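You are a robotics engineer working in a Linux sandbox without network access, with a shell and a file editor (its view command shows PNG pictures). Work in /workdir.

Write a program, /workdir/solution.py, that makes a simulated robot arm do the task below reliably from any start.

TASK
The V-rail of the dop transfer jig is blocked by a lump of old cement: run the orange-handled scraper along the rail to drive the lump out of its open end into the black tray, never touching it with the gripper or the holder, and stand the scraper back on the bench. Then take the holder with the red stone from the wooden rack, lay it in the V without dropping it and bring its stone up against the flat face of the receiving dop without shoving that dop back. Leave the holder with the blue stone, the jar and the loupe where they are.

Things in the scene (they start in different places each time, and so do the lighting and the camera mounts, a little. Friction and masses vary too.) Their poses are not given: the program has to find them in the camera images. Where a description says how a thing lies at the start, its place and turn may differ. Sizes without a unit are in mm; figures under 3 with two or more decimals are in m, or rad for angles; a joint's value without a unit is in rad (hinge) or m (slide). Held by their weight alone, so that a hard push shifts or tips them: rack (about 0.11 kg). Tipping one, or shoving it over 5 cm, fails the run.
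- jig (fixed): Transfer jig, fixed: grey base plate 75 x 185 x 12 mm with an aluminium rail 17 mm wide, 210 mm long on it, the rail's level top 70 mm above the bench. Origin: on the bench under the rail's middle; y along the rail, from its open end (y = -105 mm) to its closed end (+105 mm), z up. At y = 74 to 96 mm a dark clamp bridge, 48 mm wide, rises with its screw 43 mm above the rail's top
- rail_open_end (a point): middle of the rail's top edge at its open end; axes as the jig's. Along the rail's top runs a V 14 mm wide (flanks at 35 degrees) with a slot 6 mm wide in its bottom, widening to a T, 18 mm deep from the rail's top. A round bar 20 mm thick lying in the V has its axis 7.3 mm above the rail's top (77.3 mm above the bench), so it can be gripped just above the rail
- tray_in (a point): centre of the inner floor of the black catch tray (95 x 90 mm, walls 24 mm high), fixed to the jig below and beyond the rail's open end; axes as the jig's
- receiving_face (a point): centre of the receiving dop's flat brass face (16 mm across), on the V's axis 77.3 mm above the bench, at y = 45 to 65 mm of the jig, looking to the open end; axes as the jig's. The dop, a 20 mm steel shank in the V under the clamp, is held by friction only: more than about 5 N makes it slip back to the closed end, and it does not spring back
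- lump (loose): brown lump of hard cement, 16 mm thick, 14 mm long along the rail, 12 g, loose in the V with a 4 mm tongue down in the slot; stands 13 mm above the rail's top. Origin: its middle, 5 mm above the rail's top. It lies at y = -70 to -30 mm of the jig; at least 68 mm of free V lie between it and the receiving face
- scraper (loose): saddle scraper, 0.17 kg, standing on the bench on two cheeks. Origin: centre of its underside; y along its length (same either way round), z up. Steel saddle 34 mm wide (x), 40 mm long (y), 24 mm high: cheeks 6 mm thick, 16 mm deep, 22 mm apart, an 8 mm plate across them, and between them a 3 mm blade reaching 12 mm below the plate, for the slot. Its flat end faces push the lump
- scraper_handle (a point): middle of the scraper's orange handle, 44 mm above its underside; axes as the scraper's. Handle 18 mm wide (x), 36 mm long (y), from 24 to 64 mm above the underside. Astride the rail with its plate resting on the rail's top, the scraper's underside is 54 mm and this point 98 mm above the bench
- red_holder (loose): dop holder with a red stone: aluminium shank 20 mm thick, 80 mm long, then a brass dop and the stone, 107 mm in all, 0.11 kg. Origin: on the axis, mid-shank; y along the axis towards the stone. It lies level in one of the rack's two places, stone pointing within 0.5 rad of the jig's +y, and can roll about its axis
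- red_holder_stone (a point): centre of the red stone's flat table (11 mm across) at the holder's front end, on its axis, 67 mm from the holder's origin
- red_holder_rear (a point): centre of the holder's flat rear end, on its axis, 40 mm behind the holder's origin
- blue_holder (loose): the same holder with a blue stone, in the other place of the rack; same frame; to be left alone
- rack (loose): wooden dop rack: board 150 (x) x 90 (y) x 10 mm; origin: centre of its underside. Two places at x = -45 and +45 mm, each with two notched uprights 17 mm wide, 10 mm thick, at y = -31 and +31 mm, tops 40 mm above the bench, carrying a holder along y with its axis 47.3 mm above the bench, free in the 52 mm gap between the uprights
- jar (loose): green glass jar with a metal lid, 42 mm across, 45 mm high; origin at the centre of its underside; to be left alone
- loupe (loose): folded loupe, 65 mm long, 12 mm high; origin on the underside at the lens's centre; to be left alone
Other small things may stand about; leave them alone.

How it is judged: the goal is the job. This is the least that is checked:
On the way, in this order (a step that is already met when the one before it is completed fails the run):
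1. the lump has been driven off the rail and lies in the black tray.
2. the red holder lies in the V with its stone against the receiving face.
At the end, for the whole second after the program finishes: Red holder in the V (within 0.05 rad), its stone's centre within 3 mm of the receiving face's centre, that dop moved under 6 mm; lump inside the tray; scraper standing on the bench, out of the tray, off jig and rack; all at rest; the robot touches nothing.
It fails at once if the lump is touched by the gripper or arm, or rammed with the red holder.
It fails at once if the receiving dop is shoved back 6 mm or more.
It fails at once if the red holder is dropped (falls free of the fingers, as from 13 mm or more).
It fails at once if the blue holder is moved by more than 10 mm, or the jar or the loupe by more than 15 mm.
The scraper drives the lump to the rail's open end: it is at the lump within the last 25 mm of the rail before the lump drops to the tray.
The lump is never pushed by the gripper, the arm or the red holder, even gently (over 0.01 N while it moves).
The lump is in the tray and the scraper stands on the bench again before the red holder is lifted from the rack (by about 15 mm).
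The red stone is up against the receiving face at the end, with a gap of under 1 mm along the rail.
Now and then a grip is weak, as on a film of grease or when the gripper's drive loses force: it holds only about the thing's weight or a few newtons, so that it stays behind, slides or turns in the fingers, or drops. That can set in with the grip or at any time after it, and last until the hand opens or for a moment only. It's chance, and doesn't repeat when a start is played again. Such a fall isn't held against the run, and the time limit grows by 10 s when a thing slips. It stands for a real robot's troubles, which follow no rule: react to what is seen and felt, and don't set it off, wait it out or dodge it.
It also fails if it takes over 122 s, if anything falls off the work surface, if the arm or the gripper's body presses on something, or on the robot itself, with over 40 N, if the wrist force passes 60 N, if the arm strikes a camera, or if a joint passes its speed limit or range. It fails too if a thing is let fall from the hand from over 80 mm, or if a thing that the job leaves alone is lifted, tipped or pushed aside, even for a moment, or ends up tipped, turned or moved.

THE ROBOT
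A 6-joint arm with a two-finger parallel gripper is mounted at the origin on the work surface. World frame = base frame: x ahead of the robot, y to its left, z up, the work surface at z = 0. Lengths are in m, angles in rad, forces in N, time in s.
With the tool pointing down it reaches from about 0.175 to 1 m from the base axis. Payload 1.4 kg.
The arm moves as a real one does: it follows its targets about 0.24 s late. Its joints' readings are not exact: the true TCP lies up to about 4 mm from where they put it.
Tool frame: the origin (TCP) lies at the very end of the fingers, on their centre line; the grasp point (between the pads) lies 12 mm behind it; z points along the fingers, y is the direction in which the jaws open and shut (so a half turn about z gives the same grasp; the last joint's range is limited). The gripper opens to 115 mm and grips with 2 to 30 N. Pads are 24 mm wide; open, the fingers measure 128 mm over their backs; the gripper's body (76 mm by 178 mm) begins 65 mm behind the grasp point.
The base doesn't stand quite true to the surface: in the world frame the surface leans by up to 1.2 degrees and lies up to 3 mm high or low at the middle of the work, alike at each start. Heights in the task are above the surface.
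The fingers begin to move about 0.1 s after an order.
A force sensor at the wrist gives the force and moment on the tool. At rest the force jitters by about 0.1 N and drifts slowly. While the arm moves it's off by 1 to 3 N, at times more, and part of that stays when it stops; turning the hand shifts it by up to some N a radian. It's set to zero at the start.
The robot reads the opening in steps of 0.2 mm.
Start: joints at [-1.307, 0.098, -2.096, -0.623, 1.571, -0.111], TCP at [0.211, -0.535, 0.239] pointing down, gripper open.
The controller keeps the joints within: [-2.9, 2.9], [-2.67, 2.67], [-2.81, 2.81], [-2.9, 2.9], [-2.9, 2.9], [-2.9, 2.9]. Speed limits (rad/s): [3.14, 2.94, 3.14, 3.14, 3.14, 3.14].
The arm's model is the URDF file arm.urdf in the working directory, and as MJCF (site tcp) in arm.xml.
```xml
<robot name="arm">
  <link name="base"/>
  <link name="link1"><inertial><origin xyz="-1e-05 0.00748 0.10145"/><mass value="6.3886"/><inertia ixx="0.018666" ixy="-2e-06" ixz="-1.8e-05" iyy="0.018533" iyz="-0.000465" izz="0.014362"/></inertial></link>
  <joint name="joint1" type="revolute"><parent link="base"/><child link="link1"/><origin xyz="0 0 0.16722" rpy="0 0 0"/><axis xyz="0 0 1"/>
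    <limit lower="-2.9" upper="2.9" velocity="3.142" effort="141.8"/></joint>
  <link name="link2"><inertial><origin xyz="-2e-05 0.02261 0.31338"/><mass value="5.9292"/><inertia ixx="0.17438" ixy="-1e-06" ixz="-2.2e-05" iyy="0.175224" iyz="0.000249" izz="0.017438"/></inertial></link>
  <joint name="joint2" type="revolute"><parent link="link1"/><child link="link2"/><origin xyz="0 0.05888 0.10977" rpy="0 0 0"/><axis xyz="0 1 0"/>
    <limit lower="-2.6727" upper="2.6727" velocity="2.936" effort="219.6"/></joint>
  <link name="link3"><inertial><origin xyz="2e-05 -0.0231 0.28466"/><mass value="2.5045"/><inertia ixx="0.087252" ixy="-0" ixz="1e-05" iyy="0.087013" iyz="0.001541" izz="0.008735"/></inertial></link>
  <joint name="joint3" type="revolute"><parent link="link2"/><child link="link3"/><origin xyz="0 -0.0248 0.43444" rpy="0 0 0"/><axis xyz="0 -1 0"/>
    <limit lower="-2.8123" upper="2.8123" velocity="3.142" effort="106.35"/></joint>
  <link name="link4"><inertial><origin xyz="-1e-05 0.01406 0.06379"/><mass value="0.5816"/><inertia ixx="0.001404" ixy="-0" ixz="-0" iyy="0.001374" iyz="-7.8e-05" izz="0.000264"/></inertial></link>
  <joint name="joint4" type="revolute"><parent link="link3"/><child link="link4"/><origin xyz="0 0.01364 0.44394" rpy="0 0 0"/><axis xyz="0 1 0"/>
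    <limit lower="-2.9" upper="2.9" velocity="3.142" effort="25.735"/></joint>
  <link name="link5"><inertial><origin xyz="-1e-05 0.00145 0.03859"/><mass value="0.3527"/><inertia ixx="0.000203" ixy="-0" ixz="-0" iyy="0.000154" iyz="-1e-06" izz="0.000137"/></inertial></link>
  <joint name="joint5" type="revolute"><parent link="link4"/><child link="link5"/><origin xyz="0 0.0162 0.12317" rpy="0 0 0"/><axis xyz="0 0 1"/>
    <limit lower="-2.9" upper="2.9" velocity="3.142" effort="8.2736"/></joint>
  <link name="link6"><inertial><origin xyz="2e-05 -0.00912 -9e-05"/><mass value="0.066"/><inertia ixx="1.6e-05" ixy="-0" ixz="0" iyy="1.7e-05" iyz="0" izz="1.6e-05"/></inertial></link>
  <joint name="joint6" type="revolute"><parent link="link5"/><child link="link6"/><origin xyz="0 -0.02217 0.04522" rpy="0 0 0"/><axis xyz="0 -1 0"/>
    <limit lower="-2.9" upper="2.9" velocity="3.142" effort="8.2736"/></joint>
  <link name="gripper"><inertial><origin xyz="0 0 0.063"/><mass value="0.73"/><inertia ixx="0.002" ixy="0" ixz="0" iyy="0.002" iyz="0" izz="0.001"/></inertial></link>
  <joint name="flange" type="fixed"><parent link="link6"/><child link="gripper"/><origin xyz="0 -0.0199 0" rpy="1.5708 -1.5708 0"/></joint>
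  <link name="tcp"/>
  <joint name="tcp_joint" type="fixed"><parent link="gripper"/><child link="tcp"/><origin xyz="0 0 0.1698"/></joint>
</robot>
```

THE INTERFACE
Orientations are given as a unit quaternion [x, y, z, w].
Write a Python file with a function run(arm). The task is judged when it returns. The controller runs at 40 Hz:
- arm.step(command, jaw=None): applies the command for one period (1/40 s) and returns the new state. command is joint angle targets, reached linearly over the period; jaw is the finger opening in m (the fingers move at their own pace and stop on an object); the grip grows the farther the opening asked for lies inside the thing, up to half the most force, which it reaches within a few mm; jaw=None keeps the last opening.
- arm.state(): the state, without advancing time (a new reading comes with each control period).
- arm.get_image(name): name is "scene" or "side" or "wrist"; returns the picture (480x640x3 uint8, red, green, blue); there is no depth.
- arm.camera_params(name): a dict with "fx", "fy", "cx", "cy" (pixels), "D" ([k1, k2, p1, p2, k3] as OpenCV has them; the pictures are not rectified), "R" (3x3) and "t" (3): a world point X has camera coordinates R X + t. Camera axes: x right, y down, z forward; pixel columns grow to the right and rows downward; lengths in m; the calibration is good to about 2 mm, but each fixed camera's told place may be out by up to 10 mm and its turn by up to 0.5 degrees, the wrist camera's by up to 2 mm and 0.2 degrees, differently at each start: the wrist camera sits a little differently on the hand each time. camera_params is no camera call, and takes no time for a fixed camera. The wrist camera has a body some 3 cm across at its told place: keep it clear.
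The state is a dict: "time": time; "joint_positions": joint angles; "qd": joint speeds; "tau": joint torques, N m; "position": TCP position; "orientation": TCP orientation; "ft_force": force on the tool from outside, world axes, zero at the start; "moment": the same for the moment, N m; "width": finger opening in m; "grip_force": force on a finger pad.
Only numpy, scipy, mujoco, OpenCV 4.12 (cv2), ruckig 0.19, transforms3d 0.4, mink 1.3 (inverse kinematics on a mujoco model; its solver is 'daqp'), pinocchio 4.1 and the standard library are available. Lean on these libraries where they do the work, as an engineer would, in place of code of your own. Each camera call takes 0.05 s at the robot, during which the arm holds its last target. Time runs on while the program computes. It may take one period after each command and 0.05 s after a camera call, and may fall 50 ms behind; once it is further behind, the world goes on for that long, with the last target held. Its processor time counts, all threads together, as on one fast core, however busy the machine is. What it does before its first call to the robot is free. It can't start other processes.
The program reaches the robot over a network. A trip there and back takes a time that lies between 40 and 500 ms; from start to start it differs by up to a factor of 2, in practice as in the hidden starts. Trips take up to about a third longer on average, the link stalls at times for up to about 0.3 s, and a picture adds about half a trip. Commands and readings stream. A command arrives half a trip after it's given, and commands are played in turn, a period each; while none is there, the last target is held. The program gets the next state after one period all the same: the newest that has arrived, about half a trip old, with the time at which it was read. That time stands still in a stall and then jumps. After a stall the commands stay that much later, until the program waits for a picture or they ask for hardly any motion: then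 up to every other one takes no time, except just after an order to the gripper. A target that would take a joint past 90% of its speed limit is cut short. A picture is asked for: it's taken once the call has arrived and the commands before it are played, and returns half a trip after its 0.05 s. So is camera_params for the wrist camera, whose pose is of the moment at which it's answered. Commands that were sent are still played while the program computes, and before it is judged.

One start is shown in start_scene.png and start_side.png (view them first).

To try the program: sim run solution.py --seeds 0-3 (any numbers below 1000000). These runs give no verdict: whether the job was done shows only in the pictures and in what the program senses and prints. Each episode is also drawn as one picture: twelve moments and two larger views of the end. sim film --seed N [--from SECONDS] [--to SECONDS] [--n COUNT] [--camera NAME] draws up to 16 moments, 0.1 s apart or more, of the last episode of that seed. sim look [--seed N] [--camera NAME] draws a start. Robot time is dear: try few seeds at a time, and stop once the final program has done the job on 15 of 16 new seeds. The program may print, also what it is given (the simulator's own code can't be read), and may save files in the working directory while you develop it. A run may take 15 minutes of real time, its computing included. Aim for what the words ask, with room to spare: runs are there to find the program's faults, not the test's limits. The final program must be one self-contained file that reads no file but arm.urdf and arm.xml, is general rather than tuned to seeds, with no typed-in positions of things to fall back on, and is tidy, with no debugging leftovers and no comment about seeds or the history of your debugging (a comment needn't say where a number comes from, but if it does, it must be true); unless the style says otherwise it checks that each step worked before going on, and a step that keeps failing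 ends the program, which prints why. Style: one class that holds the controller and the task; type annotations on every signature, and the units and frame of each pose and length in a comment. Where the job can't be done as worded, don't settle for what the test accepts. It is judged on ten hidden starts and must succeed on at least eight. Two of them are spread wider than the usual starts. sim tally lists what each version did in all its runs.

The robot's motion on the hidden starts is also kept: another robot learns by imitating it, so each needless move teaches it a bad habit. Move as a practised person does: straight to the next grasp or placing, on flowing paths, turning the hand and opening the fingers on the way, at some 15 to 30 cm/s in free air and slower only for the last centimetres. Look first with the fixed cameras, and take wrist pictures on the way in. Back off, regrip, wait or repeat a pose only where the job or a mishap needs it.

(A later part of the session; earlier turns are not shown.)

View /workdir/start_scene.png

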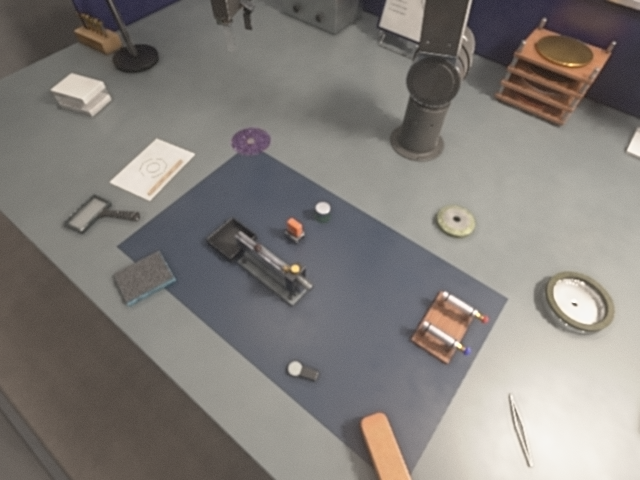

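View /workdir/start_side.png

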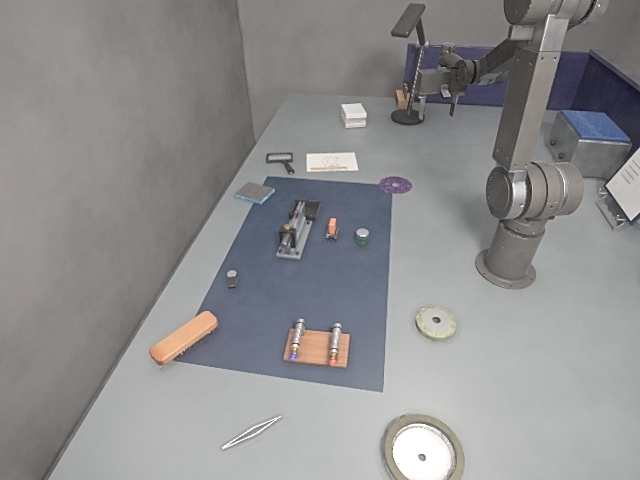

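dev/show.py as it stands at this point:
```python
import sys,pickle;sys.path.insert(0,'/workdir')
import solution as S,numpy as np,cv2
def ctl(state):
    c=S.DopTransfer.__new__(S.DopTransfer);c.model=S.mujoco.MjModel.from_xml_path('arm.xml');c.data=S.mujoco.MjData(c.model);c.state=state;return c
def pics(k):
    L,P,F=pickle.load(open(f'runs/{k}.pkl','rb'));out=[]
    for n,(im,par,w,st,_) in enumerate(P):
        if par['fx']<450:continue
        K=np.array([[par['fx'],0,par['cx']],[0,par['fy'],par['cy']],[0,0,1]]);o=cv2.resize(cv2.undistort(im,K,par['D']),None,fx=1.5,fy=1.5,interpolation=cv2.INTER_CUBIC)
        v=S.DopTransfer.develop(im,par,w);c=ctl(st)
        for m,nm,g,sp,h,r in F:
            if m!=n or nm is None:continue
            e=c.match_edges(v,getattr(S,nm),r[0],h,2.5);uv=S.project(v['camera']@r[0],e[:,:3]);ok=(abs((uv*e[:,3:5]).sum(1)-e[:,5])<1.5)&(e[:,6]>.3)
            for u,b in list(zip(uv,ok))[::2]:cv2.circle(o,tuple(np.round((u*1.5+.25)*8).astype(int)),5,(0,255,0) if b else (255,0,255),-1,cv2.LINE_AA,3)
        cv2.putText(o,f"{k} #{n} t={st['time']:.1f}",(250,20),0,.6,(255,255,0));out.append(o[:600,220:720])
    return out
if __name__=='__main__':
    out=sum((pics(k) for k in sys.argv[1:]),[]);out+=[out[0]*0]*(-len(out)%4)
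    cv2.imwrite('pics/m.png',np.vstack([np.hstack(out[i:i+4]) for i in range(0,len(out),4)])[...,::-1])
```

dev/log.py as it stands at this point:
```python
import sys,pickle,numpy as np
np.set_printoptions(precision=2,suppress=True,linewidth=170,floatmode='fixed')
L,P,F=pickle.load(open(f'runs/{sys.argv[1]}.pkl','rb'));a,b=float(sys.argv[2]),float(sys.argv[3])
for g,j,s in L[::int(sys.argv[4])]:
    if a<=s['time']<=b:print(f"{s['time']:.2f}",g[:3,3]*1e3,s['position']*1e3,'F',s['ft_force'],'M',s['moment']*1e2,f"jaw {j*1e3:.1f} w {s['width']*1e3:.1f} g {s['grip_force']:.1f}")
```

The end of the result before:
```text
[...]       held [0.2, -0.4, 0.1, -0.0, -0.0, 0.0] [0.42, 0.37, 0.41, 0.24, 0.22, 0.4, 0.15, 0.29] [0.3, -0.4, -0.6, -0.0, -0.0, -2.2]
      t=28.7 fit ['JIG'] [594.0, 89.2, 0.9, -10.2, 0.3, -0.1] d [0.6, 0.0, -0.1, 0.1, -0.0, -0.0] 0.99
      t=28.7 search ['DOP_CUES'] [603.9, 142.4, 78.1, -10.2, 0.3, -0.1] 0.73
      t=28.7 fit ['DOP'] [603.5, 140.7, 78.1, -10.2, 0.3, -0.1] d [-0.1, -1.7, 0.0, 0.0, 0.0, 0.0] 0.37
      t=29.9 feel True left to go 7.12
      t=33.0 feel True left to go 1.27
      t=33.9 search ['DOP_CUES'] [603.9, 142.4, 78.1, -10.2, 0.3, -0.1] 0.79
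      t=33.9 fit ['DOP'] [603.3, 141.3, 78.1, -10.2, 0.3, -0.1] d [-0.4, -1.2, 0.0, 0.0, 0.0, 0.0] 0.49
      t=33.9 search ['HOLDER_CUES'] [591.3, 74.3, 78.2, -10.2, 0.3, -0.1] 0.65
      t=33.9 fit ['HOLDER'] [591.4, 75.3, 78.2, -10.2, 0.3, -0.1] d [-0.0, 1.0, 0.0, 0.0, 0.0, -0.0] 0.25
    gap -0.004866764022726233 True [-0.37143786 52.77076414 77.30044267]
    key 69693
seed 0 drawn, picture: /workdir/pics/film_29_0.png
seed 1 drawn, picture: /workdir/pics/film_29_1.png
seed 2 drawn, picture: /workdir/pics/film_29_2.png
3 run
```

```bash
cd /workdir; python dev/show.py 94649; python dev/log.py 84242 31.3 36 3;python dev/log.py 94649 33 37 4; python dev/log.py 69693 17 19 3
```

View /workdir/pics/m.png

```text
31.32 [594.12  -8.93  90.14] [593.97  -9.36  90.49] F [-0.54 -0.92 -0.98] M [-0.78  2.80  0.57] jaw 12.0 w 19.6 g 15.0
31.40 [594.48  -7.11  88.63] [593.97  -9.36  90.47] F [-0.49 -0.94 -0.93] M [0.23 1.85 0.96] jaw 12.0 w 19.6 g 15.0
31.48 [595.22  -3.37  85.53] [593.97  -9.36  90.46] F [-0.45 -0.91 -0.91] M [-0.19  1.64  0.89] jaw 12.0 w 19.6 g 15.0
31.54 [596.18   1.46  81.40] [593.96  -9.36  90.45] F [-0.49 -0.90 -0.87] M [0.26 1.42 0.98] jaw 12.0 w 19.6 g 15.0
31.63 [596.95   5.36  77.65] [593.96  -9.36  90.45] F [-0.44 -0.96 -0.97] M [-0.85  1.28  1.03] jaw 12.0 w 19.6 g 15.0
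31.69 [597.28   7.03  75.21] [593.97  -9.36  90.45] F [-0.48 -0.83 -0.99] M [0.51 1.42 0.93] jaw 12.0 w 19.6 g 15.0
31.77 [597.26   6.96  73.80] [593.96  -9.36  90.44] F [-0.41 -0.84 -0.96] M [0.04 2.59 1.33] jaw 12.0 w 19.6 g 15.0
31.82 [597.14   6.41  72.76] [593.97  -9.35  90.42] F [-0.37 -0.88 -0.83] M [0.01 0.86 0.99] jaw 12.0 w 19.6 g 15.0
31.82 [597.08   6.15  71.92] [593.97  -9.35  90.42] F [-0.37 -0.88 -0.83] M [0.01 0.86 0.99] jaw 12.0 w 19.6 g 15.0
32.01 [597.08   6.14  71.44] [594.60  -7.69  88.71] F [-0.86 -0.79 -0.58] M [-1.86  1.81  1.29] jaw 12.0 w 19.6 g 15.0
32.08 [597.08   6.14  71.35] [595.29  -4.77  86.41] F [-0.60 -0.89 -0.73] M [-1.76  1.34  0.81] jaw 12.0 w 19.6 g 15.0
32.16 [597.08   6.14  71.38] [595.85  -1.22  83.18] F [-0.66 -0.60 -0.63] M [0.85 1.14 1.07] jaw 12.0 w 19.6 g 15.0
32.22 [597.08   6.14  71.34] [595.97   1.13  80.73] F [-0.56 -0.68 -1.34] M [1.65 2.38 0.36] jaw 12.0 w 19.6 g 15.0
32.27 [597.08   6.14  71.23] [596.03   2.80  78.98] F [-0.59 -0.94 -1.61] M [ 0.38  1.42 -1.00] jaw 12.0 w 19.6 g 15.0
32.35 [597.08   6.14  71.11] [596.39   4.34  77.77] F [-0.85 -0.85 -1.34] M [0.62 3.05 0.73] jaw 12.0 w 19.6 g 15.0
32.45 [597.08   6.14  71.00] [597.03   5.68  76.50] F [-0.62 -0.74 -1.14] M [-0.19  1.07  0.71] jaw 12.0 w 19.6 g 15.0
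32.52 [597.08   6.14  70.89] [597.19   6.08  75.28] F [-0.60 -0.87 -1.04] M [0.82 1.24 1.15] jaw 12.0 w 19.6 g 15.0
32.56 [597.08   6.14  70.78] [597.19   6.14  74.71] F [-0.63 -0.88 -1.10] M [-0.72  1.57  0.55] jaw 12.0 w 19.6 g 15.0
32.64 [597.08   6.14  70.66] [597.20   6.14  73.47] F [-4.78 -0.67  6.45] M [ 8.07 79.24  0.17] jaw 12.0 w 19.6 g 15.0
32.73 [597.08   6.14  70.71] [597.20   6.18  73.17] F [-16.05   0.29  17.37] M [ 21.83 293.97   1.94] jaw 12.0 w 19.6 g 15.0
32.80 [597.08   6.14  71.23] [597.20   6.18  73.15] F [-17.53   0.22  18.28] M [ 20.09 318.91  -0.17] jaw 12.0 w 19.6 g 15.0
32.88 [597.08   6.14  72.25] [597.09   6.20  72.92] F [-17.82   0.24  17.72] M [ 23.06 323.49   0.79] jaw 12.0 w 19.6 g 15.0
32.98 [597.09   6.14  73.31] [596.82   6.26  72.41] F [-18.12   0.61  17.71] M [ 27.55 327.87   1.09] jaw 12.0 w 19.6 g 15.0
33.04 [597.09   6.14  73.89] [596.83   6.29  72.24] F [-17.86   0.87  17.75] M [ 30.89 323.50   1.35] jaw 12.0 w 19.6 g 15.0
33.11 [597.09   6.14  73.89] [596.83   6.31  72.12] F [-18.28   0.98  18.07] M [ 31.92 333.07   0.18] jaw 12.0 w 19.6 g 15.0
33.21 [597.09   6.14  73.66] [596.84   6.34  71.98] F [-17.58   1.17  17.85] M [ 33.20 320.16   1.38] jaw 12.0 w 19.6 g 15.0
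33.28 [597.09   6.14  73.62] [596.84   6.35  71.90] F [-17.92   1.13  17.94] M [ 34.32 323.95  -0.16] jaw 12.0 w 19.6 g 15.0
33.33 [597.09   6.15  73.62] [596.84   6.35  71.90] F [-18.09   1.04  17.87] M [ 33.44 326.77   0.86] jaw 12.0 w 19.6 g 15.0
33.38 [597.11   6.23  73.62] [596.84   6.35  71.90] F [-17.98   1.09  17.94] M [ 34.46 328.83   0.19] jaw 12.0 w 19.6 g 15.0
33.46 [597.15   6.43  73.62] [596.83   6.35  71.91] F [-16.56   1.08  16.22] M [ 31.31 300.21   0.27] jaw 12.0 w 19.6 g 15.0
33.52 [597.22   6.74  73.62] [596.78   6.35  71.99] F [-9.30  0.36  7.84] M [ 20.70 162.59   1.75] jaw 12.0 w 19.6 g 15.0
33.59 [597.29   7.11  73.62] [596.84   6.32  72.17] F [-0.83 -0.77 -0.65] M [0.96 8.20 0.64] jaw 12.0 w 19.6 g 15.0
33.72 [597.37   7.46  73.62] [596.98   6.31  72.52] F [-0.52 -0.76 -1.08] M [-0.45  3.12  1.63] jaw 12.0 w 19.6 g 15.0
33.81 [597.43   7.75  73.62] [597.04   6.30  72.91] F [-0.37 -0.82 -0.89] M [-0.23  2.70  1.44] jaw 12.0 w 19.6 g 15.0
33.87 [597.48   7.96  73.62] [597.08   6.30  73.13] F [-0.58 -0.87 -0.87] M [-0.91  2.01  0.19] jaw 12.0 w 19.6 g 15.0
33.94 [597.50   8.08  73.62] [597.11   6.31  73.36] F [-0.59 -0.95 -0.92] M [-0.29  1.55  0.97] jaw 12.0 w 19.6 g 15.0
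34.01 [597.51   8.14  73.62] [597.13   6.32  73.47] F [-0.58 -1.05 -0.95] M [-0.36  1.65  1.07] jaw 12.0 w 19.6 g 15.0
34.11 [597.52   8.19  73.62] [597.11   6.33  73.52] F [-0.68 -0.86 -0.95] M [-1.14  2.12  0.67] jaw 12.0 w 19.6 g 15.0
34.17 [597.54   8.26  73.62] [597.11   6.34  73.51] F [-0.66 -0.98 -0.91] M [0.10 1.84 0.15] jaw 12.0 w 19.6 g 15.0
34.23 [597.56   8.34  73.62] [597.17   6.38  73.56] F [-0.59 -1.04 -1.07] M [-0.26  2.15  0.71] jaw 12.0 w 19.6 g 15.0
34.30 [597.57   8.42  73.62] [597.28   6.59  73.63] F [-0.62 -0.98 -1.12] M [-0.34  2.20  0.66] jaw 12.0 w 19.6 g 15.0
34.38 [597.59   8.49  73.62] [597.39   6.97  73.70] F [-0.41 -1.04 -0.98] M [-1.04  0.24  2.28] jaw 12.0 w 19.6 g 15.0
34.48 [597.60   8.57  73.62] [597.48   7.45  73.76] F [-0.49 -0.98 -0.99] M [-0.07  1.51  1.04] jaw 12.0 w 19.6 g 15.0
34.52 [597.62   8.65  73.62] [597.50   7.62  73.78] F [-0.38 -0.93 -0.86] M [-1.41  1.72  0.88] jaw 12.0 w 19.6 g 15.0
34.63 [597.64   8.72  73.62] [597.55   7.94  73.82] F [-0.56 -0.93 -0.94] M [-1.51  1.01  1.02] jaw 12.0 w 19.6 g 15.0
34.70 [597.65   8.80  73.62] [597.57   8.05  73.83] F [-0.50 -0.90 -0.82] M [-0.03  1.90  0.87] jaw 12.0 w 19.6 g 15.0
34.78 [597.67   8.88  73.62] [597.60   8.17  73.85] F [-0.37 -0.90 -0.88] M [-0.49  2.23  0.79] jaw 12.0 w 19.6 g 15.0
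34.83 [597.69   8.95  73.62] [597.62   8.23  73.86] F [-0.42 -0.88 -0.75] M [-0.38  2.01  1.26] jaw 12.0 w 19.6 g 15.0
34.87 [597.70   9.03  73.62] [597.62   8.26  73.86] F [-0.48 -0.85 -0.86] M [-0.28  0.71  1.15] jaw 12.0 w 19.6 g 15.0
34.99 [597.72   9.11  73.62] [597.67   8.42  73.89] F [-0.42 -0.94 -1.08] M [-0.33  1.42  1.50] jaw 12.0 w 19.6 g 15.0
35.04 [597.73   9.18  73.62] [597.68   8.47  73.90] F [-0.46 -0.82 -0.96] M [0.21 1.52 1.37] jaw 12.0 w 19.6 g 15.0
35.14 [597.75   9.26  73.62] [597.71   8.58  73.93] F [-0.30 -0.96 -1.08] M [-0.08  0.92 -0.19] jaw 12.0 w 19.6 g 15.0
35.23 [597.77   9.34  73.62] [597.72   8.60  73.93] F [-0.56 -1.65 -1.03] M [-13.04   5.17   1.77] jaw 12.0 w 19.6 g 15.0
35.27 [597.78   9.42  73.62] [597.72   8.60  73.93] F [-0.79 -1.84 -1.01] M [-16.55   6.06   1.99] jaw 12.0 w 19.6 g 15.0
35.35 [597.80   9.49  73.62] [597.72   8.61  73.93] F [-0.79 -2.17 -0.83] M [-22.77   7.78   1.09] jaw 12.0 w 19.6 g 15.0
35.41 [597.82   9.57  73.62] [597.72   8.61  73.93] F [-0.93 -2.44 -0.90] M [-27.79   9.28   1.89] jaw 12.0 w 19.6 g 15.0
35.52 [597.83   9.65  73.62] [597.73   8.62  73.86] F [-1.15 -3.30 -0.70] M [-41.21  12.98   3.24] jaw 12.0 w 19.6 g 15.0
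35.57 [597.85   9.72  73.62] [597.73   8.62  73.81] F [-1.23 -3.75 -0.55] M [-46.75  14.02   2.10] jaw 12.0 w 19.6 g 15.0
35.67 [597.85   9.75  73.62] [597.74   8.62  73.72] F [-1.36 -4.62 -0.42] M [-62.09  18.53   2.78] jaw 40.0 w 19.6 g 15.0
35.75 [597.85   9.75  73.62] [597.74   8.63  73.69] F [-1.70 -5.23 -0.37] M [-73.10  21.35   3.51] jaw 40.0 w 19.6 g 15.0
35.81 [597.85   9.75  73.62] [597.74   8.64  73.67] F [-1.74 -5.69 -0.20] M [-82.95  24.25   3.78] jaw 40.0 w 19.6 g 15.0
35.88 [597.85   9.75  73.62] [597.76   8.70  73.66] F [-1.95 -6.02 -0.13] M [-85.61  24.77   4.18] jaw 40.0 w 19.6 g 15.0
33.03 [521.05  82.38  73.18] [521.11  82.26  74.87] F [-0.52  0.64 -0.95] M [4.25 0.11 1.01] jaw 12.0 w 19.6 g 15.0
33.16 [521.05  82.38  73.03] [521.20  82.30  74.43] F [-0.54  0.69 -0.88] M [3.70 0.03 0.89] jaw 12.0 w 19.6 g 15.0
33.26 [521.05  82.38  72.88] [521.16  82.33  74.15] F [-0.39  0.63 -0.74] M [2.86 0.97 1.35] jaw 12.0 w 19.6 g 15.0
33.36 [521.05  82.38  72.73] [521.14  82.35  73.90] F [-0.53  0.66 -0.86] M [ 3.10 -0.30  0.65] jaw 12.0 w 19.6 g 15.0
33.44 [521.04  82.38  72.58] [521.12  82.36  73.70] F [-0.45  0.70 -1.01] M [2.85 1.44 0.49] jaw 12.0 w 19.6 g 15.0
33.56 [521.04  82.38  72.43] [521.09  82.37  73.45] F [-0.70  0.81 -1.02] M [3.38 0.87 1.21] jaw 12.0 w 19.6 g 15.0
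33.62 [521.04  82.37  72.28] [521.08  82.37  73.33] F [-0.57  0.67 -0.94] M [2.85 0.02 1.00] jaw 12.0 w 19.6 g 15.0
33.77 [521.04  82.37  72.13] [521.06  82.37  73.08] F [-0.36  0.70 -1.06] M [3.81 0.74 1.48] jaw 12.0 w 19.6 g 15.0
33.86 [521.04  82.37  71.99] [521.06  82.37  72.95] F [-0.50  0.80 -1.07] M [4.32 0.89 1.27] jaw 12.0 w 19.6 g 15.0
33.96 [521.04  82.37  71.84] [521.06  82.37  72.79] F [-0.47  0.59 -1.08] M [2.79 1.13 1.25] jaw 12.0 w 19.6 g 15.0
34.04 [521.04  82.37  71.69] [521.05  82.37  72.66] F [-0.50  0.52 -1.17] M [4.00 0.64 1.86] jaw 12.0 w 19.6 g 15.0
34.17 [521.04  82.37  71.54] [521.04  82.37  72.47] F [-0.37  0.61 -1.13] M [3.00 0.54 0.51] jaw 12.0 w 19.6 g 15.0
34.25 [521.04  82.37  71.39] [521.04  82.37  72.35] F [-0.47  0.58 -0.93] M [ 4.19  1.29 -0.52] jaw 12.0 w 19.6 g 15.0
34.36 [521.04  82.37  71.24] [521.05  82.37  72.19] F [-0.48  0.49 -0.91] M [3.55 0.56 1.15] jaw 12.0 w 19.6 g 15.0
34.47 [521.04  82.37  71.09] [521.04  82.37  72.02] F [-0.57  0.46 -0.92] M [4.16 0.01 0.86] jaw 12.0 w 19.6 g 15.0
34.57 [521.04  82.37  70.94] [521.04  82.37  71.88] F [-0.54  0.61 -0.79] M [3.41 1.05 2.47] jaw 12.0 w 19.6 g 15.0
34.66 [521.04  82.37  70.79] [521.05  82.37  71.75] F [-0.33  0.59 -0.80] M [ 3.54 -0.45  0.33] jaw 12.0 w 19.6 g 15.0
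34.76 [521.03  82.37  70.64] [521.04  82.37  71.58] F [-0.56  0.40 -0.93] M [3.64 0.16 0.44] jaw 12.0 w 19.6 g 15.0
34.87 [521.03  82.37  70.50] [521.06  82.37  71.45] F [-1.54  0.57  0.67] M [ 3.32 20.93 -0.27] jaw 12.0 w 19.6 g 15.0
34.96 [521.03  82.37  70.49] [521.08  82.38  71.42] F [-3.02  0.44  2.98] M [ 2.02 47.84 -2.02] jaw 12.0 w 19.6 g 15.0
35.06 [521.04  82.37  70.85] [521.10  82.38  71.39] F [-4.84  0.48  5.49] M [ 0.05 82.42 -1.64] jaw 12.0 w 19.6 g 15.0
35.15 [521.04  82.37  71.41] [521.12  82.38  71.36] F [-6.81  0.19  8.45] M [ -5.93 119.27  -1.29] jaw 12.0 w 19.6 g 15.0
35.22 [521.04  82.37  71.71] [521.12  82.38  71.34] F [-7.84  0.02  9.68] M [ -8.90 135.65  -1.43] jaw 12.0 w 19.6 g 15.0
35.34 [521.04  82.37  71.64] [521.14  82.39  71.32] F [-9.63 -0.12 12.29] M [-11.19 169.37  -2.18] jaw 12.0 w 19.6 g 15.0
35.47 [521.04  82.37  71.58] [521.15  82.39  71.30] F [-10.57  -0.22  13.50] M [-13.96 183.54  -1.89] jaw 12.0 w 19.6 g 15.0
35.55 [521.03  82.40  71.58] [521.14  82.39  71.30] F [-10.50  -0.25  13.44] M [-13.70 183.41  -2.24] jaw 12.0 w 19.6 g 15.0
35.66 [521.00  82.57  71.59] [521.14  82.39  71.30] F [-10.54  -0.17  13.40] M [-13.56 182.81  -2.42] jaw 12.0 w 19.6 g 15.0
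35.73 [520.92  82.94  71.59] [521.14  82.39  71.30] F [-10.28  -0.22  13.52] M [-13.67 180.95  -1.47] jaw 12.0 w 19.6 g 15.0
35.84 [520.83  83.40  71.59] [521.11  82.38  71.33] F [-7.29  0.01 10.11] M [-10.62 125.01  -1.30] jaw 12.0 w 19.6 g 15.0
35.97 [520.75  83.82  71.59] [521.11  82.38  71.34] F [-6.77 -0.09  9.80] M [-10.50 114.47  -1.62] jaw 12.0 w 19.6 g 15.0
36.03 [520.68  84.14  71.59] [521.11  82.38  71.34] F [-6.69 -0.06  9.86] M [-10.12 114.54  -0.38] jaw 12.0 w 19.6 g 15.0
36.17 [520.64  84.31  71.59] [521.11  82.39  71.34] F [-6.69 -0.16  9.76] M [-14.80 111.71   0.06] jaw 12.0 w 19.6 g 15.0
36.26 [520.63  84.39  71.59] [521.10  82.39  71.34] F [-6.09 -0.84  9.44] M [-26.81 102.36  -0.47] jaw 12.0 w 19.6 g 15.0
36.35 [520.63  84.41  71.59] [521.10  82.40  71.35] F [-5.38 -1.98  8.79] M [-44.87  88.59  -0.22] jaw 40.0 w 19.6 g 15.0
36.46 [520.63  84.41  71.59] [521.01  82.63  71.32] F [-6.07 -2.39  9.13] M [-49.20 102.58   1.23] jaw 40.0 w 19.6 g 15.0
36.57 [520.63  84.41  71.59] [520.95  82.96  71.32] F [-6.31 -2.41  9.17] M [-53.89 108.65   1.33] jaw 40.0 w 19.6 g 15.0
17.05 [ 407.87 -193.44   40.91] [ 407.23 -193.13   47.42] F [-0.01 -0.05 -1.79] M [0.23 0.74 0.18] jaw 10.0 w 17.9 g 15.0
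17.12 [ 407.87 -193.44   40.86] [ 407.24 -193.09   45.18] F [-0.29  0.10 -2.12] M [-0.91  0.79 -0.20] jaw 10.0 w 17.9 g 15.0
17.21 [ 407.87 -193.44   40.75] [ 407.56 -193.26   44.16] F [-0.38  0.00 -1.93] M [-0.73  0.39  0.93] jaw 10.0 w 17.9 g 15.0
17.28 [ 407.87 -193.44   40.64] [ 407.93 -193.47   43.72] F [-0.05 -0.17 -1.51] M [0.62 0.11 0.21] jaw 10.0 w 17.9 g 15.0
17.33 [ 407.87 -193.44   40.53] [ 408.08 -193.56   43.36] F [-0.17  0.05 -1.52] M [ 0.77 -0.05  0.57] jaw 10.0 w 17.9 g 15.0
17.43 [ 407.87 -193.44   40.42] [ 408.07 -193.55   42.38] F [-0.15 -0.22 -1.92] M [ 0.90  0.12 -0.04] jaw 10.0 w 17.9 g 15.0
17.49 [ 407.87 -193.44   40.31] [ 407.98 -193.50   41.86] F [ 0.02 -0.36 -1.99] M [-0.59  0.24  0.24] jaw 10.0 w 17.9 g 15.0
17.57 [ 407.86 -193.44   40.19] [ 407.93 -193.46   41.41] F [ 0.06 -0.16 -1.82] M [ 0.27  1.28 -0.19] jaw 10.0 w 17.9 g 15.0
17.66 [ 407.86 -193.44   40.08] [ 407.94 -193.46   41.12] F [-0.17 -0.06 -0.75] M [4.85 3.92 0.55] jaw 10.0 w 17.9 g 15.0
17.74 [ 407.86 -193.44   39.97] [ 408.14 -193.60   41.12] F [-0.32 -0.18  0.56] M [ 5.10 11.87 -1.14] jaw 10.0 w 17.9 g 15.0
17.80 [ 407.86 -193.44   39.94] [ 408.25 -193.67   41.11] F [-0.64  0.07  1.88] M [ 9.04 19.51 -0.21] jaw 10.0 w 17.9 g 15.0
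17.88 [ 407.86 -193.44   40.12] [ 408.39 -193.76   41.10] F [-1.01  0.41  3.82] M [14.80 29.40 -0.56] jaw 10.0 w 17.9 g 15.0
17.95 [ 407.87 -193.44   40.56] [ 408.49 -193.83   41.10] F [-1.39  0.59  5.75] M [21.37 40.17 -1.16] jaw 10.0 w 17.9 g 15.0
18.02 [ 407.87 -193.44   41.06] [ 408.60 -193.90   41.09] F [-1.54  0.64  7.13] M [24.02 46.53 -0.95] jaw 10.0 w 17.9 g 15.0
18.11 [ 407.87 -193.44   41.37] [ 408.73 -193.99   41.09] F [-1.64  0.94  8.06] M [26.87 52.18 -0.73] jaw 10.0 w 17.9 g 15.0
18.18 [ 407.87 -193.44   41.40] [ 408.82 -194.05   41.09] F [-1.62  0.88  8.63] M [29.18 54.49 -0.86] jaw 10.0 w 17.9 g 15.0
18.26 [ 407.87 -193.44   41.29] [ 408.84 -194.06   41.10] F [-1.60  0.96  8.61] M [28.19 54.00 -1.13] jaw 10.0 w 17.9 g 15.0
18.32 [ 407.87 -193.44   41.26] [ 408.84 -194.06   41.10] F [-1.69  0.95  8.58] M [29.01 53.14 -0.95] jaw 38.0 w 17.9 g 15.0
18.41 [ 407.87 -193.44   41.26] [ 408.84 -194.06   41.10] F [-1.52  0.98  8.52] M [26.51 51.90 -1.68] jaw 38.0 w 17.9 g 15.0
18.48 [ 407.87 -193.44   41.26] [ 408.78 -194.03   41.13] F [ 0.32 -0.52  4.21] M [-6.31  3.28 -0.07] jaw 38.0 w 17.9 g 15.0
18.57 [ 407.87 -193.44   41.26] [ 408.60 -193.90   41.12] F [ 0.78 -0.36  2.58] M [ -7.39 -10.19   1.20] jaw 38.0 w 17.9 g 15.0
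18.61 [ 407.87 -193.44   41.26] [ 408.50 -193.83   41.12] F [ 0.55 -0.52  2.02] M [-7.66 -7.90  0.34] jaw 38.0 w 17.9 g 15.0
```

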